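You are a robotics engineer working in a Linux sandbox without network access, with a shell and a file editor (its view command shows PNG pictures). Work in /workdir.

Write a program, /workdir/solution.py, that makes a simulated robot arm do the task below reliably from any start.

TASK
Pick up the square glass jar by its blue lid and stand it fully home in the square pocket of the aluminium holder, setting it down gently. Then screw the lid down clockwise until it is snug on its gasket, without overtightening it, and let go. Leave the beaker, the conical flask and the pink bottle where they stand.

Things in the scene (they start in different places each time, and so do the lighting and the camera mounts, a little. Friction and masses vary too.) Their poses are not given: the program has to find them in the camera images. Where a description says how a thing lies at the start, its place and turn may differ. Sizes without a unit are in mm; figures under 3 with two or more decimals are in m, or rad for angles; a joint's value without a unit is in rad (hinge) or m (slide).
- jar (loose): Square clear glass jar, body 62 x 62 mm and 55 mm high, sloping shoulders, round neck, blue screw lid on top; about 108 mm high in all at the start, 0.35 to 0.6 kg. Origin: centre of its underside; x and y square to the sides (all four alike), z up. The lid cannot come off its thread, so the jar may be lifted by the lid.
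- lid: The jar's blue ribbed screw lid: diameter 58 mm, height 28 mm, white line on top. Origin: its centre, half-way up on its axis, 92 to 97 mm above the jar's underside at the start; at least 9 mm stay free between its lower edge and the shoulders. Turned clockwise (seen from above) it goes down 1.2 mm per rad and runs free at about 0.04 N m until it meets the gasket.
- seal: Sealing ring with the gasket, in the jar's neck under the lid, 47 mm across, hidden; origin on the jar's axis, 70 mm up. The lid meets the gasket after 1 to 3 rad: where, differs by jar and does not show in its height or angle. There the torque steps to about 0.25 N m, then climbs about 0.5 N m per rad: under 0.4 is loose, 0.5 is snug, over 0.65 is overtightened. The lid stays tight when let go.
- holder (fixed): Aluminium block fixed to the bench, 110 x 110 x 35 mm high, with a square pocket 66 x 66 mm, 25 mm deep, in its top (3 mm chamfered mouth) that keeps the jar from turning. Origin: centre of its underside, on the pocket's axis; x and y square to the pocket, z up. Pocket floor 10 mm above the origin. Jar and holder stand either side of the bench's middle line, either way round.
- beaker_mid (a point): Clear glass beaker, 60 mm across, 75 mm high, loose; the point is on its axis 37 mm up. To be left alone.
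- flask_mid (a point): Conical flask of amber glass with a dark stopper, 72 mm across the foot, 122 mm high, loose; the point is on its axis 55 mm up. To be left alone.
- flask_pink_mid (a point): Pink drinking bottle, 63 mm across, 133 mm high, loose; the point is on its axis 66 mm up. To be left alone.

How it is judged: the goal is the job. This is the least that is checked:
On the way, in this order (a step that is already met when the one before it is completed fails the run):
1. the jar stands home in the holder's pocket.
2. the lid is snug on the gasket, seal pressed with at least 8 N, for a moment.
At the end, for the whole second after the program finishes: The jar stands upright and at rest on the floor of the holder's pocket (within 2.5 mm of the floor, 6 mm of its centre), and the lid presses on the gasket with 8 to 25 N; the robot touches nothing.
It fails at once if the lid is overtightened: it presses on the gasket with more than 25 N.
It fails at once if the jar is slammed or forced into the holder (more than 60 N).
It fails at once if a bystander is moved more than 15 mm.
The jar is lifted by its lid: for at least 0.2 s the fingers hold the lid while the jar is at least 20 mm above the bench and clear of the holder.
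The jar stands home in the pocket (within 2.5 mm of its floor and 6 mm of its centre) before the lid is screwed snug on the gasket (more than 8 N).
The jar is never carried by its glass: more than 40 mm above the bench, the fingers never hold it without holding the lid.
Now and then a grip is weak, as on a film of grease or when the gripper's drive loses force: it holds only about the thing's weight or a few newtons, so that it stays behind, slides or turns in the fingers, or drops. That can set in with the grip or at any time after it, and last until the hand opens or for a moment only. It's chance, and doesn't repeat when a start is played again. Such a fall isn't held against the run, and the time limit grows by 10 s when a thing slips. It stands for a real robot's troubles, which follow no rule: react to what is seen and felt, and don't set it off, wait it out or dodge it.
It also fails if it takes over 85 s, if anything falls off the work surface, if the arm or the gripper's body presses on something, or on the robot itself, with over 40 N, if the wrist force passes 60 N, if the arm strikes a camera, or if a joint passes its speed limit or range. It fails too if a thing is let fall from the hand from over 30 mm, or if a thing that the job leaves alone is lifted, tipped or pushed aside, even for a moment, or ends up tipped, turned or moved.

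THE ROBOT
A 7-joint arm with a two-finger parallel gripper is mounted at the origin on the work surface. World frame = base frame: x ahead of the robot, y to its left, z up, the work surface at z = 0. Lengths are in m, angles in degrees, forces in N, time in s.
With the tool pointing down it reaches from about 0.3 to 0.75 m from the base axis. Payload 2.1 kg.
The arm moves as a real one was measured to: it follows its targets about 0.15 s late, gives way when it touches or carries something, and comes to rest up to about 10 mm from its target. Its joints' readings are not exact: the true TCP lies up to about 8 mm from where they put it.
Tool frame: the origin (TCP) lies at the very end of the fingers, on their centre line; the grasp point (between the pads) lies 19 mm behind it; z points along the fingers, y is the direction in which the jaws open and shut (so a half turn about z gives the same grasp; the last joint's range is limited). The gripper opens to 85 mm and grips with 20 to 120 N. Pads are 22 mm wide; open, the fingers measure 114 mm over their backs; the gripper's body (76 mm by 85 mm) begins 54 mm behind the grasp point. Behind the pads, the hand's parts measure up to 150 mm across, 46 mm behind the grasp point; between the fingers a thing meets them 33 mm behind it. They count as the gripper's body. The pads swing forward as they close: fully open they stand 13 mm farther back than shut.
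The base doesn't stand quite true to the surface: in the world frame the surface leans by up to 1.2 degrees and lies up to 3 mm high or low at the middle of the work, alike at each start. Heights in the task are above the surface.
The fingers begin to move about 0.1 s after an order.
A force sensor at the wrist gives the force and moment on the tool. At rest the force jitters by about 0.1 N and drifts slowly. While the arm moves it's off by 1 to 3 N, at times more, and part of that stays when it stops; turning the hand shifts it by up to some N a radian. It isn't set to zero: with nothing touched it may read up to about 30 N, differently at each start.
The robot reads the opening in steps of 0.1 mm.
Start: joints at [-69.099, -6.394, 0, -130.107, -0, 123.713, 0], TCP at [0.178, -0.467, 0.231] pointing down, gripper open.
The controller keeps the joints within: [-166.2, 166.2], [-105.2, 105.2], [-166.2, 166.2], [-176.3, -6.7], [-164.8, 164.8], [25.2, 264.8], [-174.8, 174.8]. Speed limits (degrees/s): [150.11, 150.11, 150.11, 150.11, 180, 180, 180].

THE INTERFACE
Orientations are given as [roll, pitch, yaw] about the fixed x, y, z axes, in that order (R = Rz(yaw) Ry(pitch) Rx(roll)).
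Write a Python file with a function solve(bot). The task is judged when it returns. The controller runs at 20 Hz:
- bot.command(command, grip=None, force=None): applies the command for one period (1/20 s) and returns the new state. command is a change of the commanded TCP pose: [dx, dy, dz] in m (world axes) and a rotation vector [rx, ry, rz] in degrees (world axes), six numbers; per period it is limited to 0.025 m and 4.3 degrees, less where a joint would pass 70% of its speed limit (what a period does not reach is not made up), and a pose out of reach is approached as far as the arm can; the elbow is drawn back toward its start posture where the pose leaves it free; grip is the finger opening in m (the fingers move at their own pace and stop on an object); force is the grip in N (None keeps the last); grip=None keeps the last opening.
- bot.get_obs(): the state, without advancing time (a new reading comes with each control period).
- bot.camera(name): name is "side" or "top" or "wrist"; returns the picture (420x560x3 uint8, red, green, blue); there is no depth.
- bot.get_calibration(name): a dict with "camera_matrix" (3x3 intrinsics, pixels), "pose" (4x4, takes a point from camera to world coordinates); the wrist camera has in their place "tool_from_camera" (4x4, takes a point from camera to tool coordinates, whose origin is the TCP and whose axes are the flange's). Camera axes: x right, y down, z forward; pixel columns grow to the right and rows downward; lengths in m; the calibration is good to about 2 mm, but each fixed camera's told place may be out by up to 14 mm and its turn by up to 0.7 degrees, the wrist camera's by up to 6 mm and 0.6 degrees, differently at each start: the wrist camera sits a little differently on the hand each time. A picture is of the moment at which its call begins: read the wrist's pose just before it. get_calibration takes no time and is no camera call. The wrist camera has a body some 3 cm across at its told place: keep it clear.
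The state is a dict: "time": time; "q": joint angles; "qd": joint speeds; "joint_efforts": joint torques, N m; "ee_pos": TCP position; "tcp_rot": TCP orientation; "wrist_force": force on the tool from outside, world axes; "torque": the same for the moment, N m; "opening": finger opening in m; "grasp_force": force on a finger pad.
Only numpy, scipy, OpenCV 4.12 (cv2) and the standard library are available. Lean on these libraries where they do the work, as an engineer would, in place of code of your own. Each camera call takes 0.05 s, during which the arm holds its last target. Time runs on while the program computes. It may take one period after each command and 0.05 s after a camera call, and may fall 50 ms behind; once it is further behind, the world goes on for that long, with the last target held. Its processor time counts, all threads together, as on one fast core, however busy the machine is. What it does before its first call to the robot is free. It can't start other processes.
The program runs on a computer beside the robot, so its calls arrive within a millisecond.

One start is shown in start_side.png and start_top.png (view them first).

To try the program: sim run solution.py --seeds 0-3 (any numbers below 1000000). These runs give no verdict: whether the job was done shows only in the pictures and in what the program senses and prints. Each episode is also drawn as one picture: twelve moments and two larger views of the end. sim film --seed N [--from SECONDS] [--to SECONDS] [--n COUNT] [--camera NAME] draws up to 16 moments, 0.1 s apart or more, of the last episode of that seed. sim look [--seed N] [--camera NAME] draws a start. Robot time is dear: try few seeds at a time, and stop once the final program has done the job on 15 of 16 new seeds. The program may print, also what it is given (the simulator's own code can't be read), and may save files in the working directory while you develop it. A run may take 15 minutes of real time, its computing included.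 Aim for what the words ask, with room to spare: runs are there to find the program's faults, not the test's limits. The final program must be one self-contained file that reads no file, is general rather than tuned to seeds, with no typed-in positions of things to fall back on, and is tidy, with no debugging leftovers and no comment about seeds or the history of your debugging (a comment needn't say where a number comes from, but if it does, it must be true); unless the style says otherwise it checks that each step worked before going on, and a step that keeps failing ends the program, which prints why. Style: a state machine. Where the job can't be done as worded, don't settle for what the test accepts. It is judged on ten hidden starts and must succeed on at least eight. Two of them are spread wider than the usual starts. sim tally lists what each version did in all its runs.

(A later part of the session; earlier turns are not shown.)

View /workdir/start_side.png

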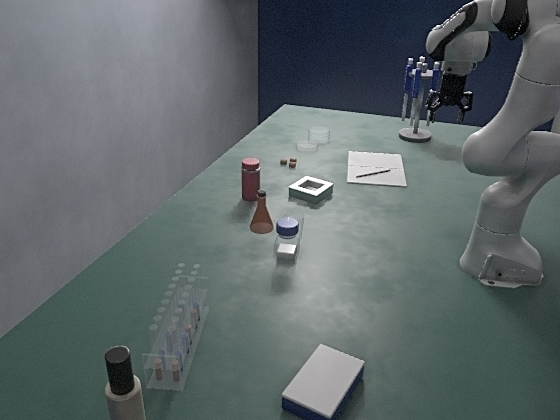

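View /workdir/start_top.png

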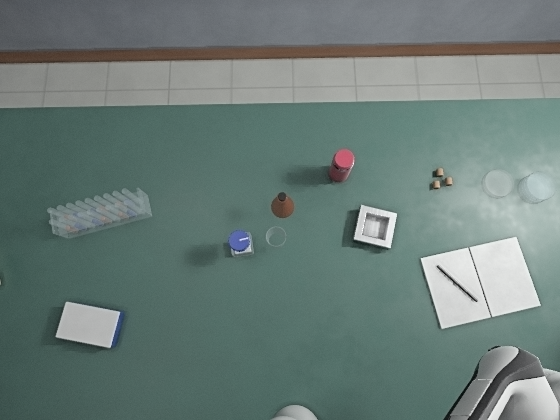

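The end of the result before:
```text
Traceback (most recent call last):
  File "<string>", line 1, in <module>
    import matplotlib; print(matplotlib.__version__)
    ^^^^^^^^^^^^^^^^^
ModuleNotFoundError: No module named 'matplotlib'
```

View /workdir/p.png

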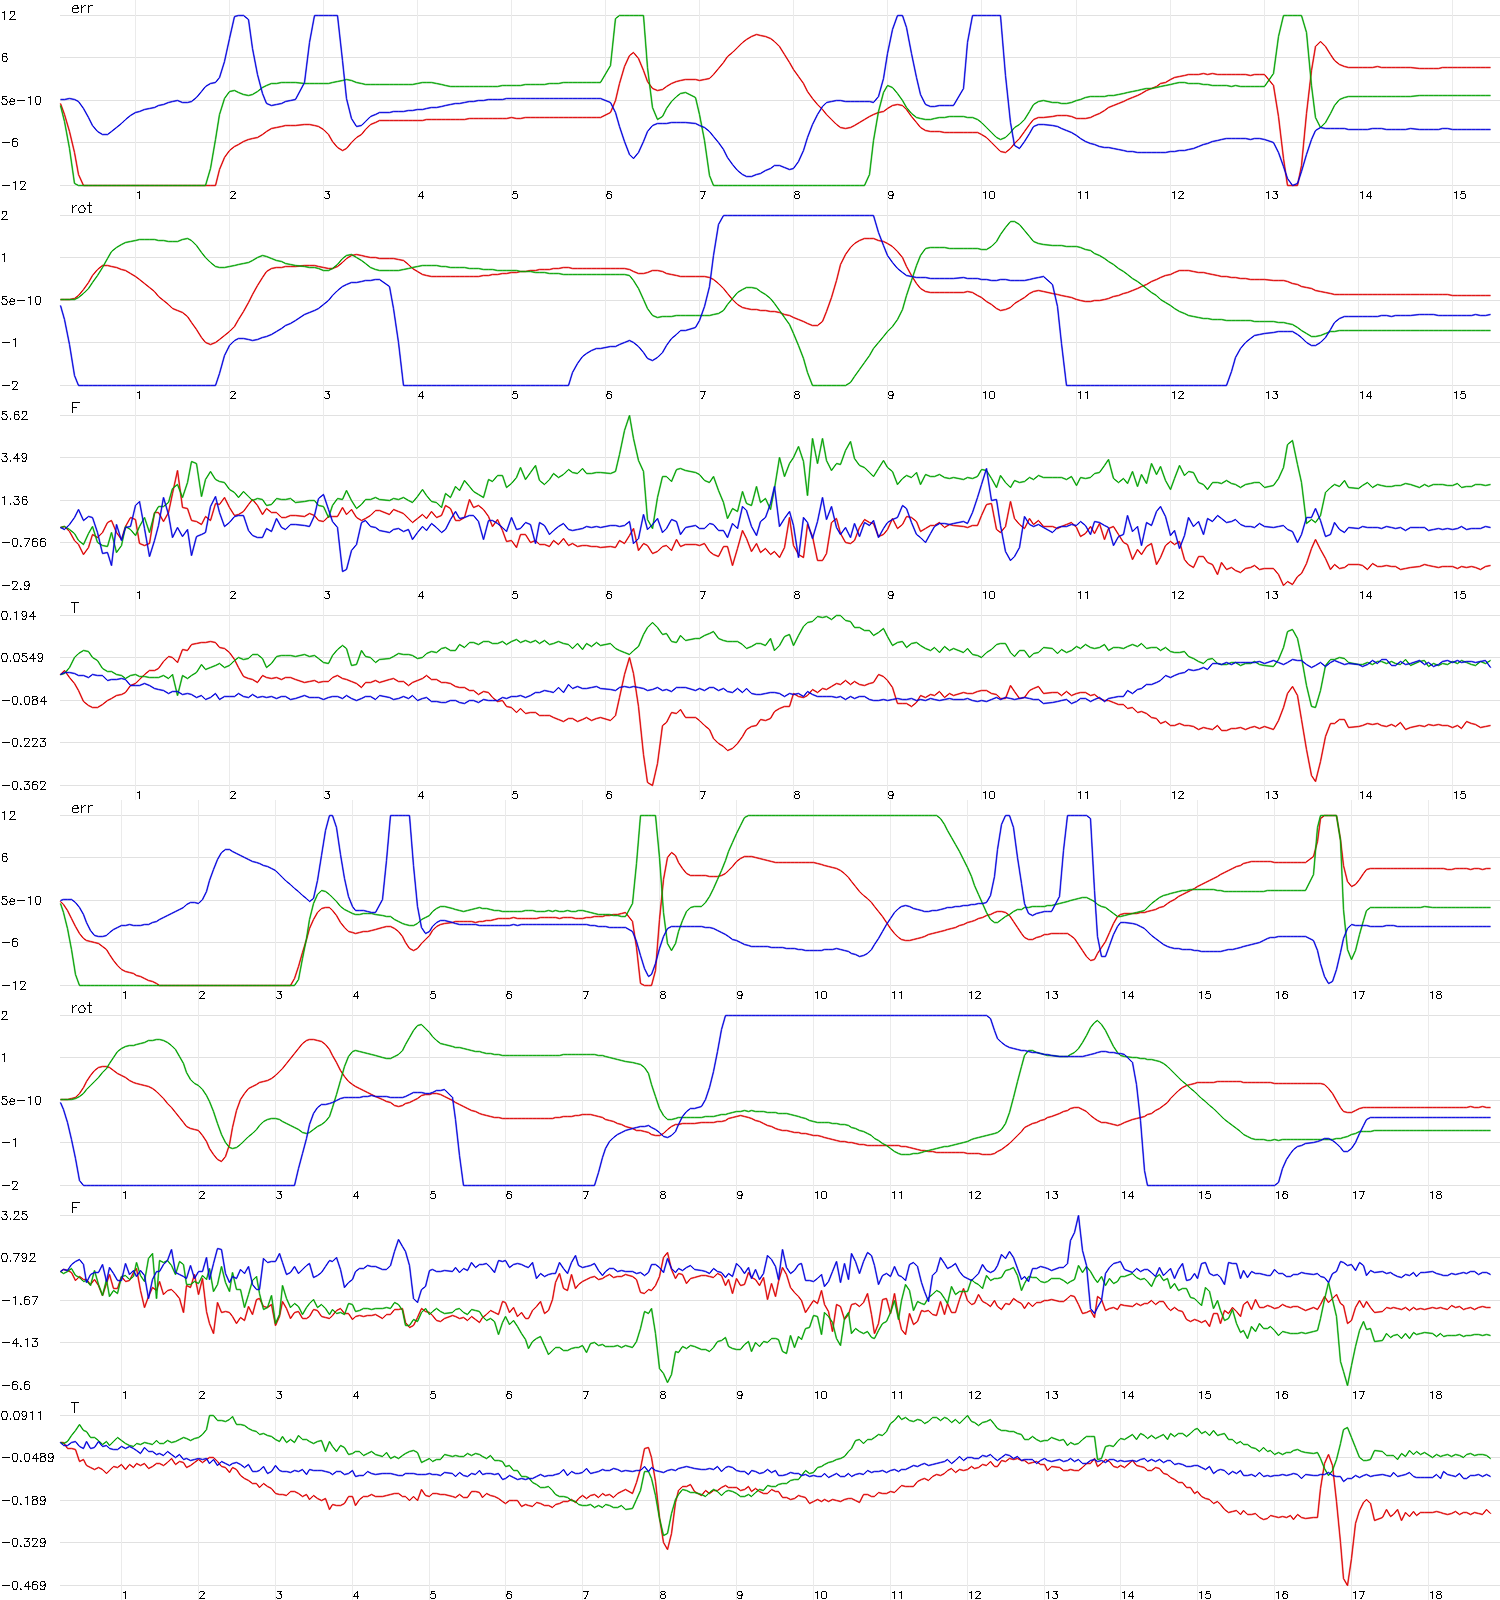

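```bash
cd /workdir; python3 -c "
import cv2,numpy as np,pickle,glob
R=[]
for k,f in enumerate(sorted(glob.glob('d/e1_*'))):
    C,log,pics=pickle.load(open(f,'rb'))
    im=[p[3][...,::-1] for p in pics if p[1]=='wrist']
    m=np.mean(im[1:9],0).astype(np.uint8)
    z=lambda a,s=4:cv2.resize(a,None,fx=s,fy=s,interpolation=cv2.INTER_CUBIC)
    R.append(np.hstack([z(m[300:420,70:190]),z(m[300:420,400:520]),z(im[8][180:380,200:400],2.4)]))
cv2.imwrite('m.png',np.vstack(R))
R=[]
for i in (1,2,3,4,5,6,7,8):
    R.append(z(cv2.imread(f'pics/look_{i}.png')[120:290,220:360],3))
cv2.imwrite('m1.png',np.vstack([np.hstack(R[:4]),np.hstack(R[4:])]))
"
```

View /workdir/m.png

View /workdir/m1.png

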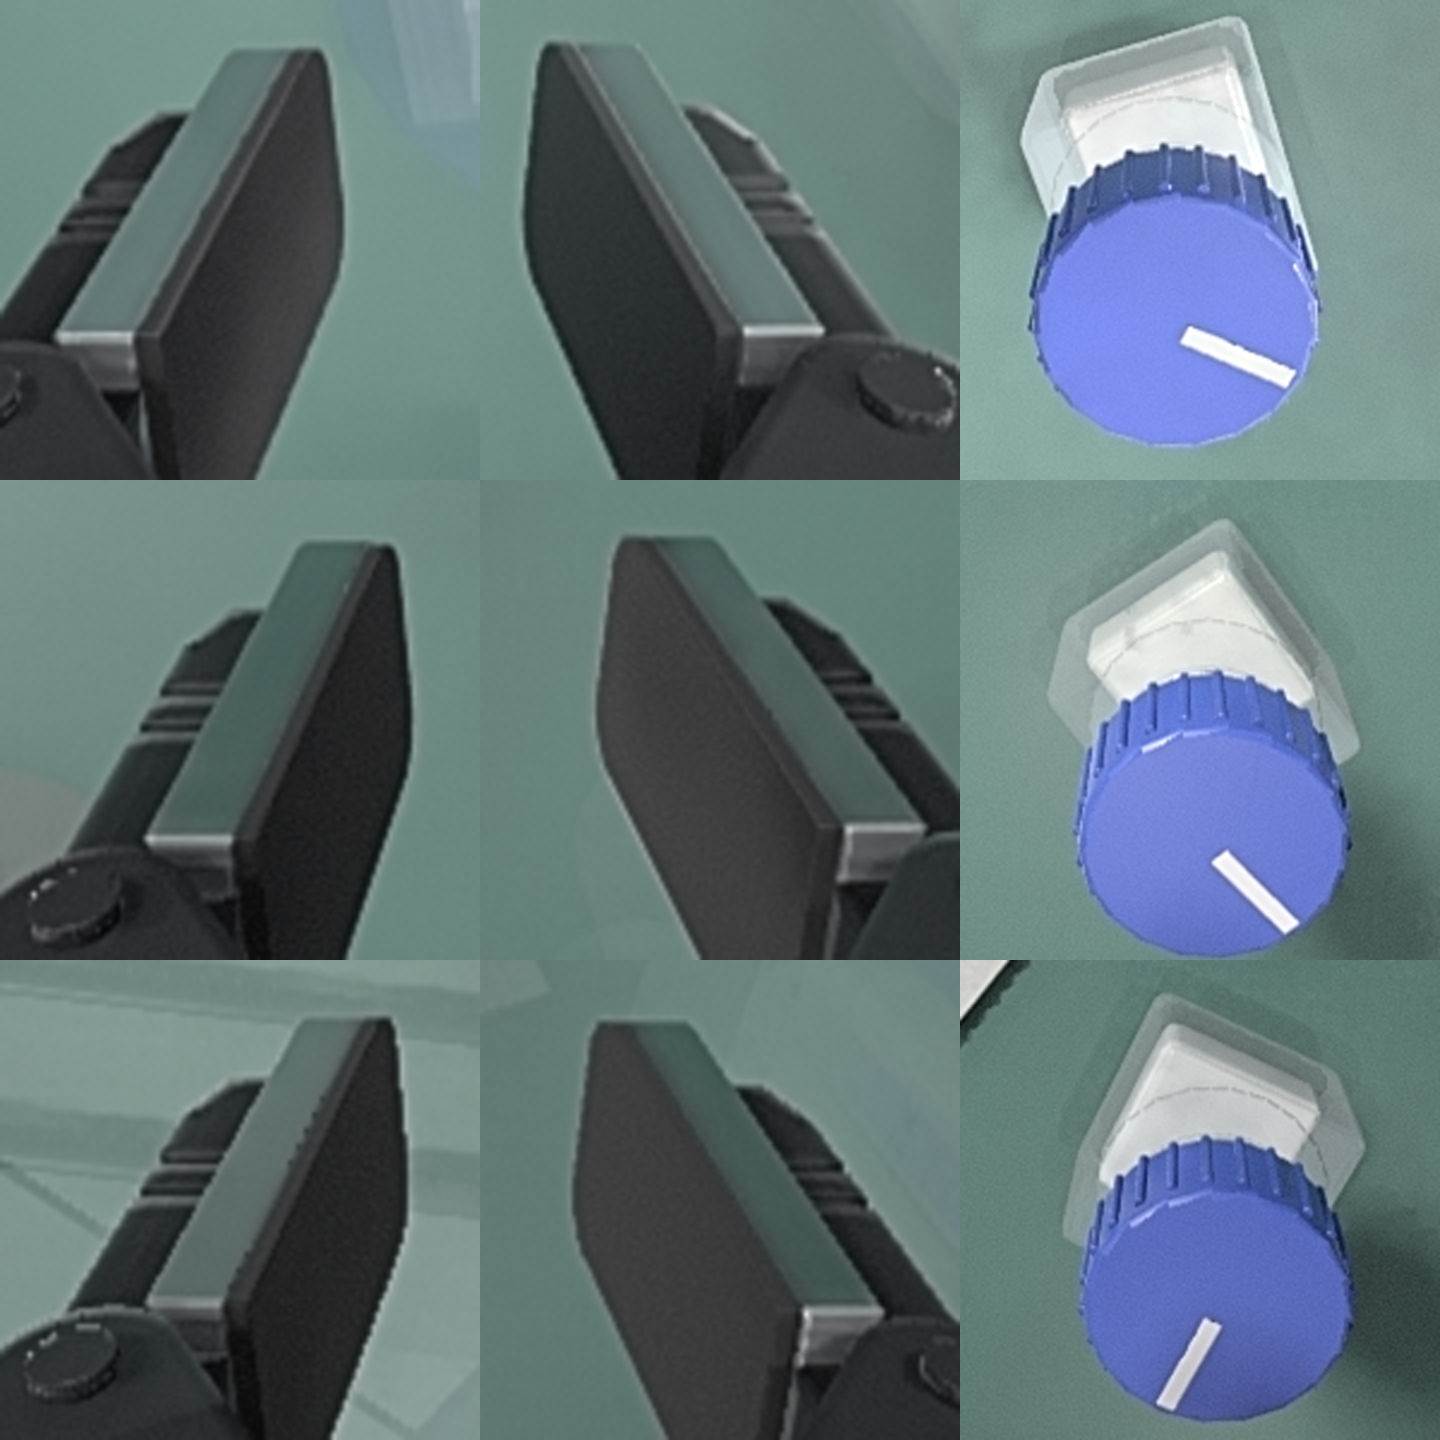

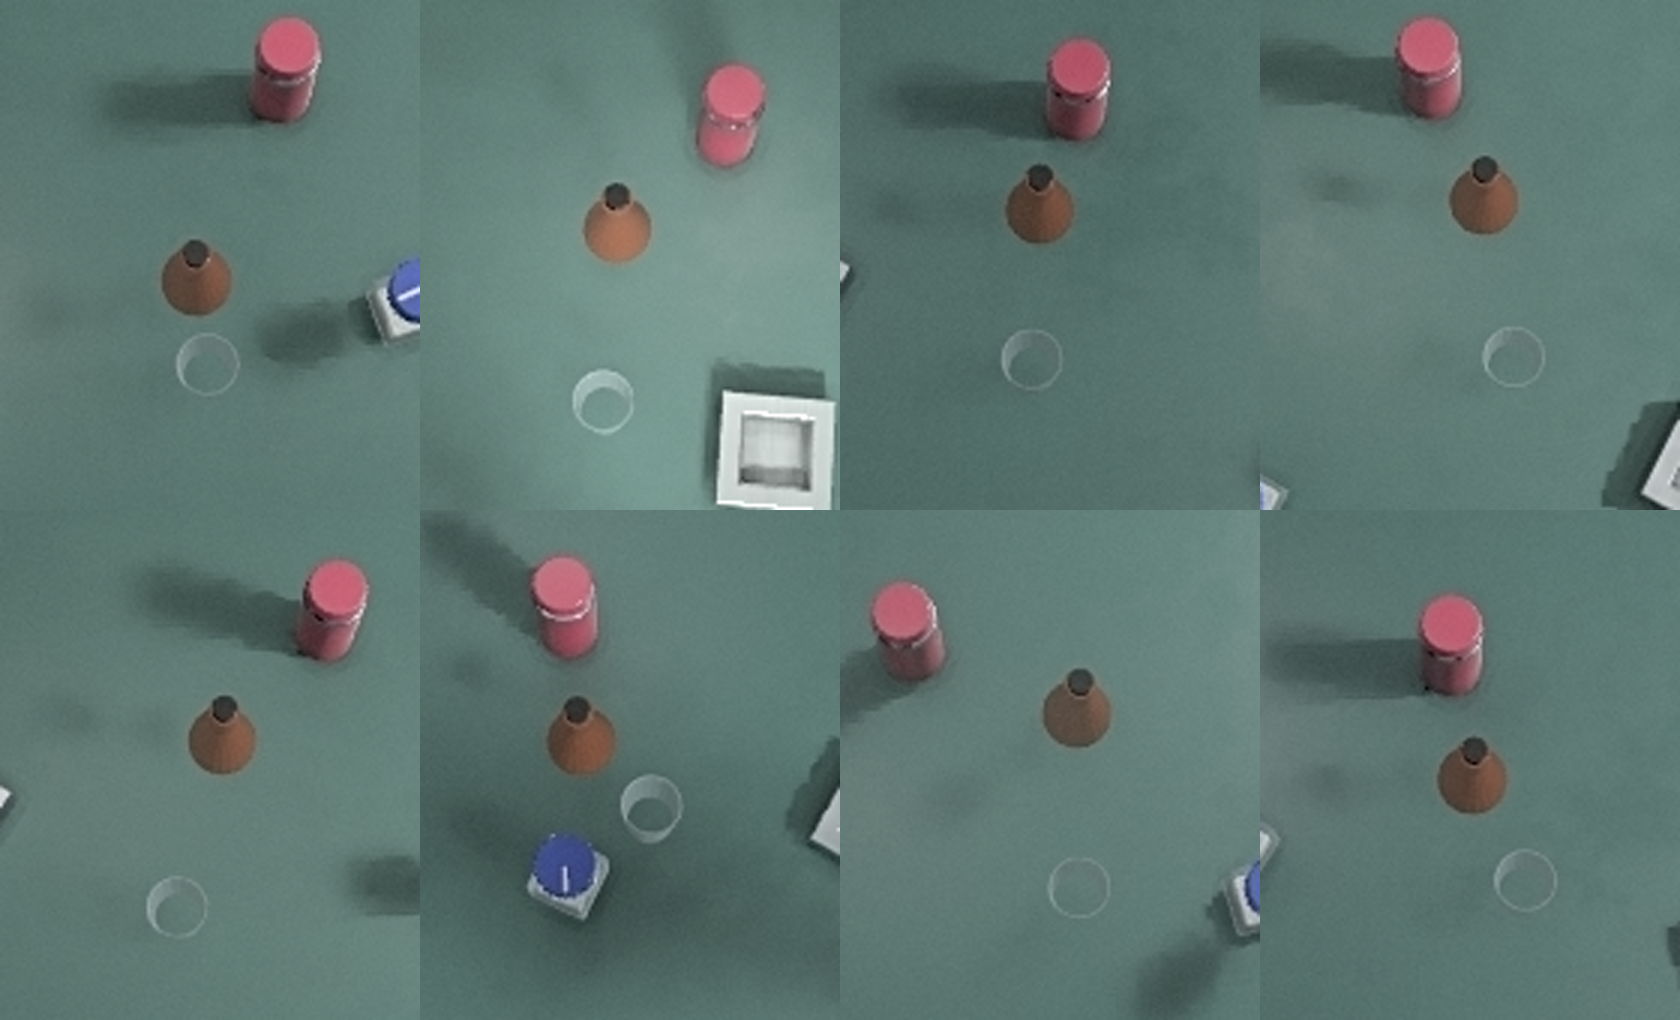

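```bash
cd /workdir; cat > vis.py <<'E'
import cv2
import numpy as np
from scipy.ndimage import gaussian_filter, uniform_filter1d
from scipy.optimize import least_squares
from scipy.sparse import coo_matrix
from scipy.sparse.csgraph import dijkstra
from scipy.spatial.transform import Rotation

cv2.setNumThreads(1)

# Sizes of things, m.
JAR_HALF, JAR_BODY_HEIGHT, JAR_HEIGHT = 0.031, 0.055, 0.108
LID_RADIUS, LID_HEIGHT, THREAD_LEAD = 0.029, 0.028, 0.0012
HOLDER_HALF, MOUTH_HALF, HOLDER_TOP, POCKET_DEPTH = 0.055, 0.036, 0.035, 0.025
BEAKER_RADIUS, BEAKER_HEIGHT = 0.030, 0.075
PAD_HALF_WIDTH, OPEN_PAD_SETBACK, FULL_OPENING = 0.011, 0.013, 0.085
UP = np.array([0.0, 0.0, 1.0])


# ---------------------------------------------------------------- geometry

def wrap(angle, period=360.0):
    return (angle + period / 2) % period - period / 2


def heading(degrees):
    return np.array([np.cos(np.radians(degrees)), np.sin(np.radians(degrees)), 0.0])


def bearing(vector):
    return np.degrees(np.arctan2(vector[1], vector[0]))


def tool_pose(obs):
    pose = np.eye(4)
    pose[:3, :3] = Rotation.from_euler("xyz", obs["tcp_rot"], degrees=True).as_matrix()
    pose[:3, 3] = obs["ee_pos"]
    return pose


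def transform(pose, points):
    return points @ pose[:3, :3].T + pose[:3, 3]


def square_sides(half, yaw, count=20, span=0.85):
    """Points on the four sides of a level square, counter-clockwise; shape (4, count, 3)."""
    along = np.linspace(-span, span, count)[:, None] * half
    return np.array([half * heading(yaw + k) + along * heading(yaw + k + 90) for k in (0, 90, 180, 270)])


def arc(radius, start, stop, count):
    angles = np.radians(np.linspace(start, stop, count))
    return radius * np.stack([np.cos(angles), np.sin(angles), 0 * angles], axis=1)


class View:
    """A picture with the intrinsics and the world pose of the camera that took it."""

    def __init__(self, image, matrix, pose):
        self.rgb = image.astype(np.float32)
        self.matrix, self.pose = np.asarray(matrix), np.asarray(pose)
        self.eye = self.pose[:3, 3]

    def project(self, points):
        pixels = (points - self.eye) @ self.pose[:3, :3] @ self.matrix.T
        return pixels[..., :2] / pixels[..., 2:]

    def ray(self, pixels):
        pixels = np.asarray(pixels, float)
        pixels = np.concatenate([pixels, np.ones_like(pixels[..., :1])], axis=-1)
        return pixels @ np.linalg.inv(self.matrix).T @ self.pose[:3, :3].T

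    def on_plane(self, pixels, height):
        ray = self.ray(pixels)
        return self.eye + ray * (height - self.eye[2]) / ray[..., 2:]

    def channels(self):
        return cv2.split(self.rgb)

    def blueness(self):
        red, green, blue = self.channels()
        return (blue - np.maximum(red, green)) / (blue + 30)


def sample(picture, pixels):
    pixels = pixels.astype(np.float32)
    flat = pixels.reshape(-1, pixels.shape[-2], 2)
    values = cv2.remap(picture, flat, None, cv2.INTER_LINEAR, borderMode=cv2.BORDER_REPLICATE)
    return values.reshape(pixels.shape[:-1] + picture.shape[2:])


def inside(pixels, shape, margin=2):
    return ((pixels > margin) & (pixels < np.array(shape[1::-1]) - 1 - margin)).all(axis=-1)


def fit_outline(feature, outline, guess, spread, reaches, floor, hidden=None):
    """Fit a model's parameters so that its outline lies on edges of the picture `feature`.

    outline(parameters) gives pixels, shape (curves, points, 2), each curve running with the high
    values of `feature` on its left as the picture is seen. `spread` says how far each parameter may
    plausibly be from `guess`; `reaches` are the search widths of the rounds, in pixels; `floor` is
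    the weakest slope that counts as an edge; `hidden` masks pixels that are not to be used.
    Returns the parameters and, for each curve, the share of its points that lie on an edge.
    """
    guess, spread = np.asarray(guess, float), np.asarray(spread, float)
    scaled = np.zeros(len(guess))
    for reach in reaches:
        pixels = outline(guess + scaled * spread)
        tangent = np.gradient(pixels, axis=1)
        normal = np.stack([tangent[..., 1], -tangent[..., 0]], axis=-1)
        normal /= np.linalg.norm(normal, axis=-1, keepdims=True)
        steps = np.arange(-reach, reach + 0.1, 0.5)
        probes = pixels[:, :, None] + steps[:, None] * normal[:, :, None]
        slope = gaussian_filter(sample(feature, probes), (0, 0.7, 1.5), order=(0, 0, 1), mode="nearest") * 2
        slope *= inside(probes, feature.shape)
        if hidden is not None:
            slope *= sample(hidden, probes) == 0
        peak = np.clip(slope.argmax(axis=2), 1, len(steps) - 2)[..., None]
        before, top, after = (np.take_along_axis(slope, peak + k, 2)[..., 0] for k in (-1, 0, 1))
        shift = np.clip(0.5 * (after - before) / np.maximum(2 * top - before - after, 1e-6), -1, 1)
        edges = pixels + (steps[peak[..., 0]] + 0.5 * shift)[..., None] * normal
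        found = (top > floor) & (before > 0) & (after > 0)

        def misses(x):
            return ((outline(guess + x * spread) - edges) * normal).sum(axis=-1)

        scaled = least_squares(lambda x: np.concatenate([misses(x)[found], 0.5 * x]), scaled,
                               loss="cauchy", f_scale=max(0.7, reach / 5), max_nfev=12, xtol=1e-3).x
    return guess + scaled * spread, (found & (np.abs(misses(scaled)) < 1.5)).mean(axis=1)


# ---------------------------------------------------------------- the top camera

def blobs(mask, least_area):
    contours, _ = cv2.findContours(mask.astype(np.uint8), cv2.RETR_EXTERNAL, cv2.CHAIN_APPROX_NONE)
    return [c[:, 0] for c in contours if cv2.contourArea(c) >= least_area]


def within_reach(points):
    distance = np.hypot(points[..., 0], points[..., 1])
    return (points[..., 0] > 0.15) & (distance > 0.25) & (distance < 0.85)


def spot_lid(view):
    """The top of the lid: the blue blob within reach that is most nearly a disc of its size."""
    mask = cv2.morphologyEx((view.blueness() > 0.13).astype(np.uint8), cv2.MORPH_CLOSE, np.ones((3, 3)))
    best, least = None, 0.03
    for contour in blobs(mask, 80):
        points = view.on_plane(contour, JAR_HEIGHT - LID_HEIGHT / 2)
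        centre, size, _ = cv2.minAreaRect(points[:, :2].astype(np.float32))
        misfit = np.abs(np.array(size) - 2 * LID_RADIUS).sum()
        if misfit < least and within_reach(np.array(centre)):
            best, least = np.array([*centre, JAR_HEIGHT]), misfit
    return best


class BenchMap:
    """The top picture redrawn on a square grid, for things at one height."""
    CELL = 0.002

    def __init__(self, view, height):
        x, y = np.meshgrid(np.arange(0.15, 0.9, self.CELL), np.arange(-0.65, 0.65, self.CELL), indexing="ij")
        self.points = np.stack([x, y, np.full_like(x, height)], axis=-1)
        self.red, self.green, self.blue = cv2.split(sample(view.rgb, view.project(self.points)))

    def offsets(self, half):
        steps = np.arange(-round(half / self.CELL), round(half / self.CELL) + 1) * self.CELL
        return np.meshgrid(steps, steps, indexing="ij")

    def best(self, score):
        score = np.where(within_reach(self.points), score, -np.inf)
        cell = np.unravel_index(score.argmax(), score.shape)
        return self.points[cell], score[cell]


def spot_holder(view):
    """Centre of the holder's top and its yaw: a bright square frame with darker bench all round it."""
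    bench = BenchMap(view, HOLDER_TOP)
    x, y = bench.offsets(0.1)
    brightness = np.log(bench.red + 10)
    candidates = []
    for yaw in np.arange(0, 90, 7.5):
        c, s, _ = heading(yaw)
        ring = np.maximum(np.abs(c * x + s * y), np.abs(c * y - s * x))
        template = 1.0 * (ring < HOLDER_HALF) - 0.3 * (ring < MOUTH_HALF)
        used = ring < HOLDER_HALF + 0.014
        template = np.where(used, template - template[used].mean(), 0)
        template /= template[template > 0].sum()
        candidates.append((*bench.best(cv2.filter2D(brightness, -1, template.astype(np.float32))), yaw))
    centre, contrast, yaw = max(candidates, key=lambda candidate: candidate[1])
    return (centre, yaw) if contrast > 0.15 else None


def spot_beaker(view, taken):
    """The beaker's rim: a thin bright ring of its size, clear of the (centre, radius) discs `taken`."""
    bench = BenchMap(view, BEAKER_HEIGHT)
    brightness = np.log(bench.red + 10)
    ridge = np.clip(gaussian_filter(brightness, 0.6) - gaussian_filter(brightness, 2.0), -0.03, 0.03)
    x, y = bench.offsets(BEAKER_RADIUS + 0.006)
    ring = np.exp(-0.5 * ((np.hypot(x, y) - BEAKER_RADIUS + 0.001) / 0.0012) ** 2)
    score = cv2.filter2D(ridge, -1, (ring / ring.sum()).astype(np.float32))
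    for centre, radius in taken:
        score[np.linalg.norm(bench.points[..., :2] - centre[:2], axis=-1) < radius] = -1
    return bench.best(score)


def spot_coloured(view):
    """Centres of the pink bottle and the amber flask, the large reddish things on the bench."""
    red, green, blue = view.channels()
    centres = []
    for contour in blobs(red > 1.2 * green + 5, 150):
        centre = view.on_plane(contour, 0.04).mean(axis=0)
        if centre[0] < 0.9 and abs(centre[1]) < 0.6:
            centres.append(centre)
    return centres


# ---------------------------------------------------------------- the wrist camera

def fit_mount(image, matrix, told, opening):
    """Correct the wrist camera's place on the hand from the outline of the two open pads."""
    tip = -OPEN_PAD_SETBACK
    curves = []
    for side in (1, -1):
        y = side * opening / 2
        corners = [((-PAD_HALF_WIDTH, y + side * 0.0055, tip - 0.0008), (-PAD_HALF_WIDTH, y + side * 0.0005, tip - 0.0008)),
                   ((-0.006, y, tip), (0.006, y, tip)),
                   ((PAD_HALF_WIDTH, y, tip - 0.005), (PAD_HALF_WIDTH, y, tip - 0.026))]
        curves += [np.linspace(a, b, 12)[::side] for a, b in corners]
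    curves = np.array(curves)
    view = View(image, matrix, told)
    red, green, _ = view.channels()
    feature = np.log(np.maximum(2 * green - red, 0) + 20)
    shift, support = fit_outline(feature, lambda shift: view.project(curves - shift), np.zeros(3),
                                 [0.005] * 3, (24, 10, 4, 3), 0.02)
    mount = np.array(told)
    mount[:3, 3] += shift
    return mount, support


def fit_holder(view, centre, yaw, spread, reaches, hidden=None):
    """Refine the centre of the holder's top and its yaw from the four outer edges."""
    def outline(x):
        return view.project(x[:3] + square_sides(HOLDER_HALF, x[3]))

    x, support = fit_outline(np.log(view.channels()[0] + 30), outline, [*centre, yaw], spread, reaches, 0.04, hidden)
    return x[:3], x[3], support


def fit_lid(view, top, spread, reaches, hidden=None):
    """Refine the centre of the lid's top, and its lean (degrees about x and y), from its silhouette."""
    near = bearing(view.eye - top)
    upper = arc(LID_RADIUS, near + 95, near + 265, 36)
    lower = arc(LID_RADIUS, near - 75, near + 75, 36) - LID_HEIGHT * UP
    rims = np.array([upper, lower])

    def outline(x):
        lean = cv2.Rodrigues(np.radians([x[3], x[4], 0.0]))[0]
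        return view.project(x[:3] + rims @ lean.T)

    x, support = fit_outline(np.clip(view.blueness(), -0.05, 0.25), outline, [*top, 0, 0], spread, reaches, 0.02, hidden)
    return x[:3], x[3:], support
E
cat > t1.py <<'E'
from vis import *
import pickle,glob,time
np.set_printoptions(precision=1,suppress=True,linewidth=150)
for f in sorted(glob.glob('d/e1_*')):
    C,log,pics=pickle.load(open(f,'rb'))
    top=View(pics[0][3],C['top']['camera_matrix'],C['top']['pose'])
    t=time.process_time()
    lid=spot_lid(top);h,hy=spot_holder(top);col=spot_coloured(top);b=spot_beaker(top,[(lid,.05),(h,.07)]+[(c,.04) for c in col])
    print(lid*1e3,h*1e3,hy,np.array(col)*1e3,b[0]*1e3,b[1],time.process_time()-t)
    W=[p for p in pics if p[1]=='wrist']; K=C['wrist']['camera_matrix']; told=C['wrist']['tool_from_camera']
    for im in (W[0][3],W[1][3],W[5][3],np.mean([w[3] for w in W[:6]],0)):
        t=time.process_time();m,s=fit_mount(im,K,told,.085); print(' mount',(m-told)[:3,3]*1e3,s,time.process_time()-t)
    for tag,_,o,im in W[1:9]:
        v=View(im,K,tool_pose(o)@m);t=time.process_time()
        if tag=='holder':
            c,y,s=fit_holder(v,h,hy,[.02,.02,.01,5],(45,15,5,3)); print(' H',c*1e3,round(y,2),s,time.process_time()-t)
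        else:
            c,l,s=fit_lid(v,lid,[.02,.02,.01,1,1],(55,15,5,3)); print(' L',c*1e3,l,s,time.process_time()-t)
E
python3 t1.py
```

```text
[399.1 332.5 108. ] [ 408. -106.   35.] 82.5 [[637.3  38.2  40. ]
 [755.9 -81.9  40. ]] [460.  58.  75.] 0.02108848 0.22307949699999985
 mount [-2.  -3.1  1.6] [0.  1.  0.9 0.5 0.9 0.9] 0.012967754999999803
 mount [-3.8 -3.2  1.6] [0.7 1.  0.  1.  1.  0. ] 0.007729392999999973
 mount [-3.9 -3.1  1.6] [1. 1. 0. 1. 1. 0.] 0.007651703000000065
 mount [-3.9 -3.2  1.7] [1. 1. 0. 1. 1. 0.] 0.007534482999999925
 H [ 422.  -132.    37.6] 82.2 [1.  1.  1.  0.3] 0.012467873999999934
 H [ 422.5 -130.8   37.2] 82.26 [1.  1.  1.  0.7] 0.0113508739999999
 H [ 424.1 -131.8   36.8] 82.18 [1.  1.  1.  0.9] 0.014151946000000137
 H [ 424.1 -132.6   36.7] 82.14 [1.  1.  1.  0.8] 0.01276577500000009
 L [407.6 308.1 120.2] [ 31.3 -22. ] [0.6 0.1] 0.013195055999999816
 L [412.8 316.8 113.1] [-9.5 -2.1] [1.  0.8] 0.017508136999999868
 L [415.2 309.5 118.4] [16.4  4.6] [1.  0.4] 0.01585192600000007
 L [411.  315.9 111.9] [-2.  -1.5] [1.  0.8] 0.01442283600000005
[ 572.7 -194.5  108. ] [472. 316.  35.] 15.0 [[597.3  12.9  40. ]
 [817.3 -80.2  40. ]] [510.   8.  75.] 0.023509683 0.19982492699999987
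 mount [-4.7  2.8  2.5] [0.9 1.  0.  1.  1.  0. ] 0.01251749499999999
 mount [-4.3  2.7  2.7] [0.8 1.  0.8 1.  1.  0. ] 0.008572322999999882
 mount [-4.3  2.6  2.8] [0.7 1.  0.8 1.  1.  0.8] 0.008367884000000103
 mount [-4.5  2.7  2.6] [0.7 1.  0.8 1.  1.  0. ] 0.00849289299999989
 H [467.3 310.3  41.6] 17.78 [0.1 1.  1.  1. ] 0.013480374999999878
 H [466.4 311.4  41.7] 17.85 [0.2 1.  1.  1. ] 0.013514784999999918
 H [468.4 312.6  42. ] 17.85 [1.  1.  0.8 1. ] 0.011698954000000095
 H [468.7 313.5  36.7] 17.88 [1.  0.  0.9 1. ] 0.015431996000000003
 L [ 572.2 -194.2  100.4] [ 18.3 -57.4] [0.7 0.2] 0.014764865000000071
 L [ 571.1 -197.6  103.9] [0.1 5.3] [1.  0.6] 0.013358374999999922
 L [ 569.1 -193.6  104.2] [-7.3  2.7] [1.  0.8] 0.01287221500000002
 L [ 563.  -218.2  122.7] [31.3 -9. ] [0.7 1. ] 0.015309785999999992
[ 400.5 -332.2  108. ] [630. 284.  35.] 52.5 [[680.5   6.   40. ]
 [807.2 -44.8  40. ]] [520.  32.  75.] 0.024255086 0.19977492899999993
 mount [-5.9  1.7  0.2] [1.  1.  0.  0.8 1.  0. ] 0.0100138740000002
 mount [-6.1  1.8  0.1] [1. 1. 0. 1. 1. 0.] 0.008824323999999883
 mount [-4.   1.6  0. ] [0.9 1.  0.8 0.  1.  0.8] 0.0078026229999998975
 mount [-6.   1.7  0.1] [1. 1. 0. 1. 1. 0.] 0.008298593000000132
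 H [620.3 278.8  40.3] 53.06 [1.  1.  1.  0.6] 0.015979265999999992
 H [619.9 279.3  40. ] 53.12 [1.  1.  1.  0.8] 0.01652659699999992
 H [621.4 277.7  39.8] 53.27 [1.  0.8 1.  0.8] 0.014523485000000225
 H [622.3 277.5  39.4] 53.3 [1.  0.8 1.  1. ] 0.012470194000000046
 L [ 391.1 -335.4  106.4] [-0.3  0.3] [1.  0.8] 0.01582746600000018
 L [ 392.7 -334.8  104.3] [0.5 0.8] [1.  0.6] 0.014713865000000048
 L [ 393.4 -331.1  104.6] [-7.4  7.6] [1.  0.8] 0.014083965000000198
 L [ 392.3 -333.   105.4] [-4.6  3. ] [1. 1.] 0.013101124999999936
```

```bash
cd /workdir; python3 - <<'E'
import re
s=open('vis.py').read()
s=s.replace('''        scaled = least_squares(lambda x: np.concatenate([misses(x)[found], 0.5 * x]), scaled,
                               loss="cauchy", f_scale=max(0.7, reach / 5), max_nfev=12, xtol=1e-3).x
''','''        def residuals(x):
            miss = misses(x)[found] / max(0.7, reach / 5)
            return np.concatenate([np.sign(miss) * np.sqrt(np.log1p(miss ** 2)) * 0.5, x])

        scaled = least_squares(residuals, scaled, max_nfev=12, xtol=1e-3).x
        DBG[:] = [outline(guess + scaled * spread), edges[found]]
''').replace("UP = np","DBG=[]\nUP = np")
open('vis.py','w').write(s)
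E
cat > dbg.py <<'E'
import vis,cv2,numpy as np
def ov(im,s=3,box=None,D=None):
    D=D or vis.DBG
    o=cv2.resize(np.ascontiguousarray(im[...,::-1]).astype(np.uint8),None,fx=s,fy=s,interpolation=cv2.INTER_CUBIC)
    for c in D[0]: cv2.polylines(o,[(((c+.5)*s-.5)*8).astype(np.int32)],False,(0,0,255),1,cv2.LINE_AA,3)
    for p in D[1]: cv2.circle(o,tuple(int(v) for v in (p+.5)*s),1,(0,255,255),-1)
    if box: o=o[box[1]*s:box[3]*s,box[0]*s:box[2]*s]
    return o
def grid(L,n,fn):
    L=list(L)
    while len(L)%n: L.append(L[0]*0)
    cv2.imwrite(fn,np.vstack([np.hstack(L[i:i+n]) for i in range(0,len(L),n)]))
E
cat > t2.py <<'E'
from vis import *
from dbg import *
import pickle,glob,time
np.set_printoptions(precision=1,suppress=True,linewidth=150)
L=[]
for f in sorted(glob.glob('d/e1_*')):
    C,log,pics=pickle.load(open(f,'rb'))
    top=View(pics[0][3],C['top']['camera_matrix'],C['top']['pose']);lid=spot_lid(top)
    W=[p for p in pics if p[1]=='wrist']; K=C['wrist']['camera_matrix']; told=C['wrist']['tool_from_camera']
    im=np.mean([w[3] for w in W[:6]],0)
    m,s=fit_mount(im,K,told,.085); L+=[ov(im,4,(80,300,200,420)),ov(im,4,(390,300,510,420))]
    print([w[2]['opening'] for w in W[-3:]])
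    tag,_,o,im=W[7]
    v=View(im,K,tool_pose(o)@m)
    c,l,s=fit_lid(v,lid,[.02,.02,.01,1,1],(55,15,5,3)); print(c*1e3,l,s); L.append(ov(im,2,(180,90,420,330)))
grid(L,3,'m.png')
E
python3 t2.py
```

View /workdir/m.png

```text
[0.085386, 0.057988000000000005, 0.0]
[411.9 314.3 112.9] [-0.1  0.1] [1.  0.6]
[0.085386, 0.057988000000000005, 0.0]
[ 568.2 -196.4  105.5] [-0.1  0. ] [1.  0.7]
[0.085386, 0.057988000000000005, 0.0]
[ 390.7 -334.3  106.8] [0.  0.2] [1.  0.8]
```

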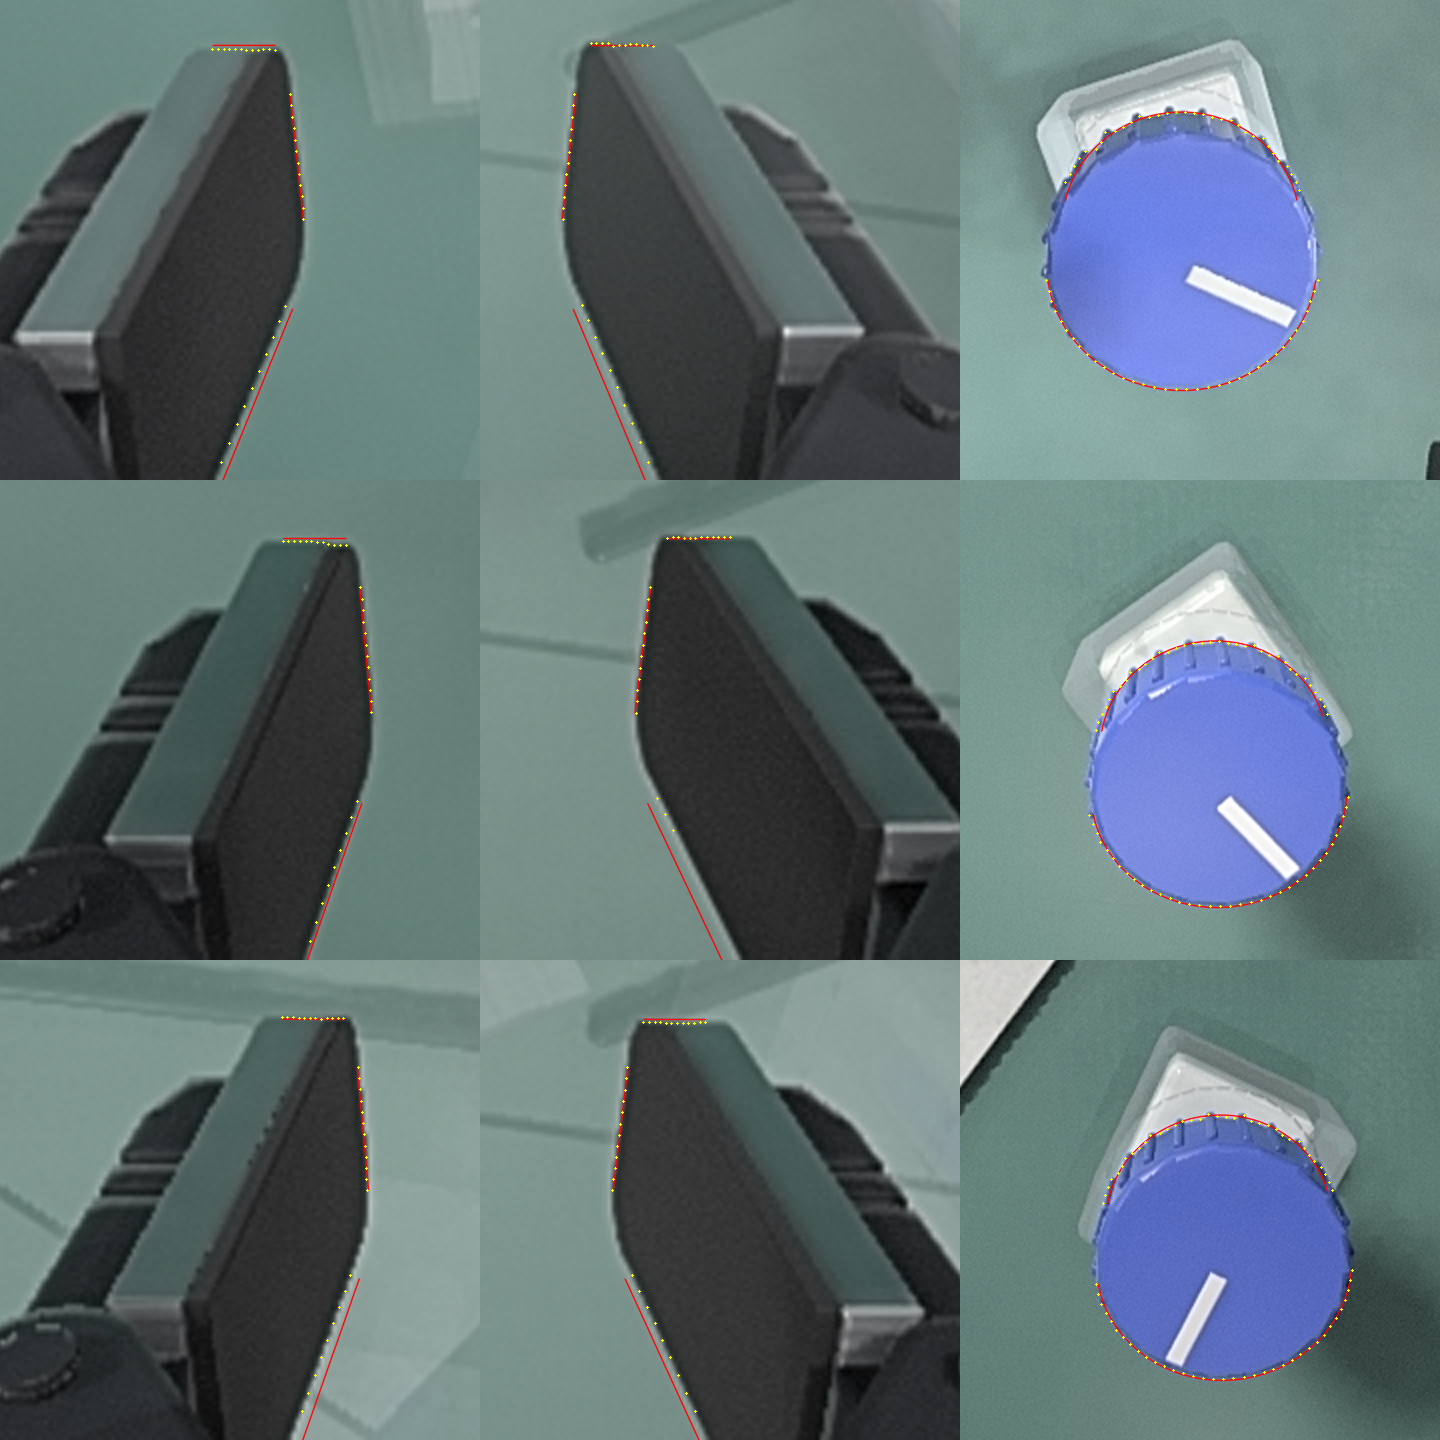

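```bash
cd /workdir; python3 - <<'E'
s=open('vis.py').read()
a=s.index('def fit_mount'); b=s.index('def fit_holder')
s=s[:a]+'''PAD_CORNER=0.0025
def fit_mount(image, matrix, told, opening):
    """Correct the wrist camera's place on the hand from the outline of the two open pads."""
    tip, shoulder = -OPEN_PAD_SETBACK, -OPEN_PAD_SETBACK - PAD_CORNER
    curves = []
    for side in (1, -1):
        y = side * opening / 2
        ends = [((-PAD_HALF_WIDTH, y + side * 0.005, shoulder), (-PAD_HALF_WIDTH, y + side * 0.001, shoulder)),
                ((-0.006, y, tip), (0.005, y, tip)),
                ((PAD_HALF_WIDTH, y, tip - 0.006), (PAD_HALF_WIDTH, y, tip - 0.020))]
        curves += [np.linspace(a, b, 12)[::side] for a, b in ends]
    curves = np.array(curves)
    view = View(image, matrix, told)

    def correction(x):
        change = np.eye(4)
        change[:3, :3] = cv2.Rodrigues(np.radians(x[3]) * UP)[0]
        change[:3, 3] = x[:3]
        return change

    def outline(x):
        return view.project(transform(np.linalg.inv(correction(x)), curves))

    red, green, _ = view.channels()
    feature = np.log(np.maximum(2 * green - red, 0) + 20)
    x, support = fit_outline(feature, outline, np.zeros(4), [0.005, 0.005, 0.005, 0.3], (24, 10, 4, 3), 0.02)
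    return correction(x) @ told, support


'''+s[b:]
open('vis.py','w').write(s)
E
cat > t2.py <<'E'
from vis import *
import vis
from dbg import *
import pickle,glob,time
np.set_printoptions(precision=2,suppress=True,linewidth=150)
for pc in (.002,.003,.004):
  vis.PAD_CORNER=pc; print(pc)
  for f in sorted(glob.glob('d/e1_*')):
    C,log,pics=pickle.load(open(f,'rb'))
    top=View(pics[0][3],C['top']['camera_matrix'],C['top']['pose']);lid=spot_lid(top);h,hy=spot_holder(top)
    W=[p for p in pics if p[1]=='wrist']; K=C['wrist']['camera_matrix']; told=C['wrist']['tool_from_camera']
    im=np.mean([w[3] for w in W[:6]],0)
    m,s=fit_mount(im,K,told,.0854); D=vis.DBG
    e=np.linalg.norm(D[0].reshape(-1,2)-D[1],axis=1).mean() if len(D[1])==72 else -1
    out=[]
    for i,j in ((2,3),(6,7)):
        P=[];R=[]
        for k in (i,j):
            tag,_,o,im=W[k]; v=View(im,K,tool_pose(o)@m); R.append(tool_pose(o)[:2,:2])
            P.append((fit_holder(v,h,hy,[.02,.02,.01,5],(45,15,5,3)) if i==2 else fit_lid(v,lid,[.02,.02,.01,1,1],(55,15,5,3)))[0])
        out+=[np.linalg.solve(R[0]-R[1],(P[0]-P[1])[:2])*1e3,P[0][2]*1e3]
    print((m-told)[:3,3]*1e3,s,round(e,2),*out)
E
python3 t2.py
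```

```text
0.002
[-3.57 -3.53  1.11] [1. 1. 1. 1. 1. 0.] 0.67 [-0.84  0.61] 37.76074350101727 [ 1.32 -0.03] 113.8314431724508
[-4.15  2.41  2.09] [1. 1. 1. 1. 1. 0.] 0.63 [-0.84  1.15] 42.06122679671186 [ 1.28 -0.31] 105.08668401387648
[-5.66  2.08 -0.38] [1.   1.   0.42 1.   1.   1.  ] 0.65 [-1.06 -0.63] 40.4708416848611 [ 0.67 -1.24] 104.967805162002
0.003
[-2.92 -3.51  1.19] [1. 1. 1. 1. 1. 1.] 0.41 [-0.19  0.63] 37.67019488283403 [ 1.98 -0.01] 113.7336806879356
[-3.61  2.4   2.01] [1.   1.   1.   1.   1.   0.75] 0.37 [-0.29  1.21] 42.12494281878261 [ 1.81 -0.32] 105.07962413699775
[-4.98  2.07 -0.3 ] [1. 1. 1. 1. 1. 1.] 0.39 [-0.39 -0.65] 40.38354684872429 [ 1.34 -1.26] 104.89024805178757
0.004
[-2.52 -3.52  0.94] [1.   1.   1.   0.83 1.   1.  ] -1 [0.21 0.65] 37.905599372188455 [2.38 0.01] 113.97349450280598
[-3.1   2.4   1.88] [1. 1. 1. 1. 1. 1.] 0.23 [0.22 1.28] 42.24190249480014 [ 2.34 -0.28] 105.16164189468346
[-4.6   2.11 -0.58] [1. 1. 1. 1. 1. 1.] 0.13 [-0.01 -0.66] 40.649534936011634 [ 1.72 -1.28] 105.15304485603964
```

```bash
cd /workdir; python3 - <<'E'
s=open('vis.py').read()
s=s.replace("PAD_CORNER=0.0025\n","").replace("UP = np","PAD_CORNER = 0.004\nLID_RIM_RADIUS = 0.0284\nUP = np")
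s=s.replace("upper = arc(LID_RADIUS","upper = arc(LID_RIM_RADIUS").replace("lower = arc(LID_RADIUS","lower = arc(LID_RIM_RADIUS")
s+='''

def line_bearing(view, top):
    """Direction of the white line on the lid, degrees, or None if it does not show."""
    angles = np.arange(0.0, 360.0, 2.0)
    spokes = top + np.stack([arc(r, 0, 358, len(angles)) for r in np.linspace(0.008, 0.019, 8)], axis=1)
    pixels = view.project(spokes)
    colours = sample(view.rgb, pixels)
    red = np.median(colours[..., 0] * inside(pixels, view.rgb.shape), axis=1)
    excess = red - np.median(red)
    peak = uniform_filter1d(excess, 5, mode="wrap").argmax()
    offsets = wrap(angles - angles[peak])
    weights = np.clip(excess - 0.4 * excess[peak], 0, None) * (np.abs(offsets) < 20)
    if excess[peak] < 30:
        return None
    return angles[peak] + weights @ offsets / weights.sum()


def jar_yaw(view, top, hidden=None):
    """Yaw of the square body under the lid at `top`, from its long straight edges, and how clear it is."""
    foot = top - JAR_HEIGHT * UP
    body = np.concatenate([foot + arc(0.046, 0, 350, 36) + z * UP for z in (0, JAR_BODY_HEIGHT)])
    lid = np.concatenate([top + arc(LID_RADIUS + 0.003, 0, 350, 36) - z * UP for z in (0, LID_HEIGHT + 0.002)])
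    mask = np.zeros(view.rgb.shape[:2], np.uint8)
    for points, value in ((body, 1), (lid, 0)):
        cv2.fillConvexPoly(mask, cv2.convexHull(view.project(points).astype(np.int32)), value)
    if hidden is not None:
        mask[hidden > 0] = 0
    rows, columns = np.nonzero(mask)
    smooth = cv2.GaussianBlur(np.log(view.channels()[0] + 30), (0, 0), 1.0)
    slope = np.stack([cv2.Sobel(smooth, -1, *order)[rows, columns] / 8 for order in ((1, 0), (0, 1))], axis=1)
    strength = np.linalg.norm(slope, axis=1)
    strong = strength > 0.008
    pixels, slope, strength = np.stack([columns, rows], axis=1)[strong], slope[strong], strength[strong]
    # Redrawn on a level plane, every level edge of the jar keeps its direction whatever its height.
    level = foot[2] + 0.02
    points = view.on_plane(pixels, level)
    tangents = view.on_plane(pixels + slope[:, ::-1] * [1, -1] / strength[:, None], level) - points
    directions = bearing(tangents.T)
    weights = np.minimum(strength, 0.04)
    yaws = np.arange(0.0, 180.0, 0.5)
    scores = np.zeros(len(yaws))
    for i, yaw in enumerate(yaws):
        along = np.abs(wrap(directions - yaw, 180)) < 12
        across = (points[along] - foot) @ heading(yaw + 90)
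        votes = np.histogram(across, 400, (-0.06, 0.06), weights=weights[along])[0]
        scores[i] = np.sum(uniform_filter1d(votes, 3) ** 2)
    scores = gaussian_filter(scores.reshape(2, -1).sum(axis=0), 2, mode="wrap")
    best = scores.argmax()
    rival = scores[np.abs(wrap(yaws[:len(scores)] - yaws[best], 90)) > 12].max()
    return yaws[best], scores[best] / max(rival, 1e-9)
'''
open('vis.py','w').write(s)
E
cat > t2.py <<'E'
from vis import *
import vis
from dbg import *
import pickle,glob,time
np.set_printoptions(precision=1,suppress=True,linewidth=150)
for f in sorted(glob.glob('d/e1_*')):
    C,log,pics=pickle.load(open(f,'rb'))
    top=View(pics[0][3],C['top']['camera_matrix'],C['top']['pose']);lid=spot_lid(top);h,hy=spot_holder(top)
    W=[p for p in pics if p[1]=='wrist']; K=C['wrist']['camera_matrix']; told=C['wrist']['tool_from_camera']
    m,s=fit_mount(np.mean([w[3] for w in W[:6]],0),K,told,.0854)
    for tag,_,o,im in W[5:9]:
        v=View(im,K,tool_pose(o)@m); r=[]
        for vis.LID_RIM_RADIUS in (.028,.0288,.0284):
            c,l,s=fit_lid(v,lid,[.02,.02,.01,1,1],(55,15,5,3)); r.append(c*1e3)
        t=time.process_time()
        print(*r,s,line_bearing(v,c),jar_yaw(v,c),time.process_time()-t)
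    print()
E
python3 t2.py
```

```text
[412.5 312.5 121.1] [414.5 313.5 115.5] [413.5 313.  118.3] [0.9 0.8] 194.5693242997586 (np.float64(56.0), np.float64(6.295814064511719)) 0.03953954500000001
[411.9 313.9 119. ] [413.8 314.8 115. ] [412.8 314.3 117. ] [0.9 0.7] 194.6527764920676 (np.float64(56.0), np.float64(5.916716351987534)) 0.047625599000000074
[412.3 313.8 119.5] [411.2 315.  114.8] [411.8 314.4 117.1] [1.  0.6] 193.8002711821348 (np.float64(56.0), np.float64(4.574104639209933)) 0.04499613700000005
[412.9 313.9 118.4] [411.2 316.  113.7] [412.  314.9 116.1] [1.  0.8] 194.0245835102578 (np.float64(57.0), np.float64(4.95351205409229)) 0.04994811999999982

[ 567.3 -198.8  112.7] [ 569.3 -199.4  106.8] [ 568.3 -199.1  109.7] [1.  0.8] 111.97512642827607 (np.float64(16.0), np.float64(4.782670238990097)) 0.04597052800000001
[ 568.  -197.2  110.6] [ 570.1 -197.8  106.3] [ 569.  -197.5  108.5] [1.  0.7] 111.27212091374717 (np.float64(16.0), np.float64(4.534558897902557)) 0.0568701330000001
[ 568.2 -197.5  112.1] [ 568.7 -195.6  107.5] [ 568.4 -196.6  109.8] [1.  0.7] 111.65657295461111 (np.float64(15.5), np.float64(5.615408886198468)) 0.04693771000000013
[ 568.7 -198.5  111.4] [ 569.5 -195.6  106.7] [ 569.1 -197.1  109. ] [1.  0.9] 111.70870073774839 (np.float64(16.0), np.float64(3.213625768036676)) 0.05020331899999997

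[ 390.1 -334.4  114.7] [ 391.7 -335.8  108.8] [ 390.9 -335.1  111.7] [1.  0.8] 26.156035211131467 (np.float64(25.0), np.float64(3.471980877633717)) 0.04594602799999992
[ 391.7 -333.9  110.5] [ 393.2 -335.2  106.2] [ 392.5 -334.6  108.4] [1.  0.6] 22.838604220003756 (np.float64(25.0), np.float64(3.3305931168052867)) 0.05442482100000001
[ 390.4 -335.2  113.4] [ 391.3 -333.7  108.7] [ 390.9 -334.5  111. ] [1.  0.8] 24.563950188398774 (np.float64(25.0), np.float64(5.632222117203482)) 0.04460845700000027
[ 390.5 -335.7  111.2] [ 392.1 -333.3  106.4] [ 391.3 -334.5  108.8] [1.  0.9] 25.125838376474707 (np.float64(25.0), np.float64(4.612676468387767)) 0.0515845800000001
```

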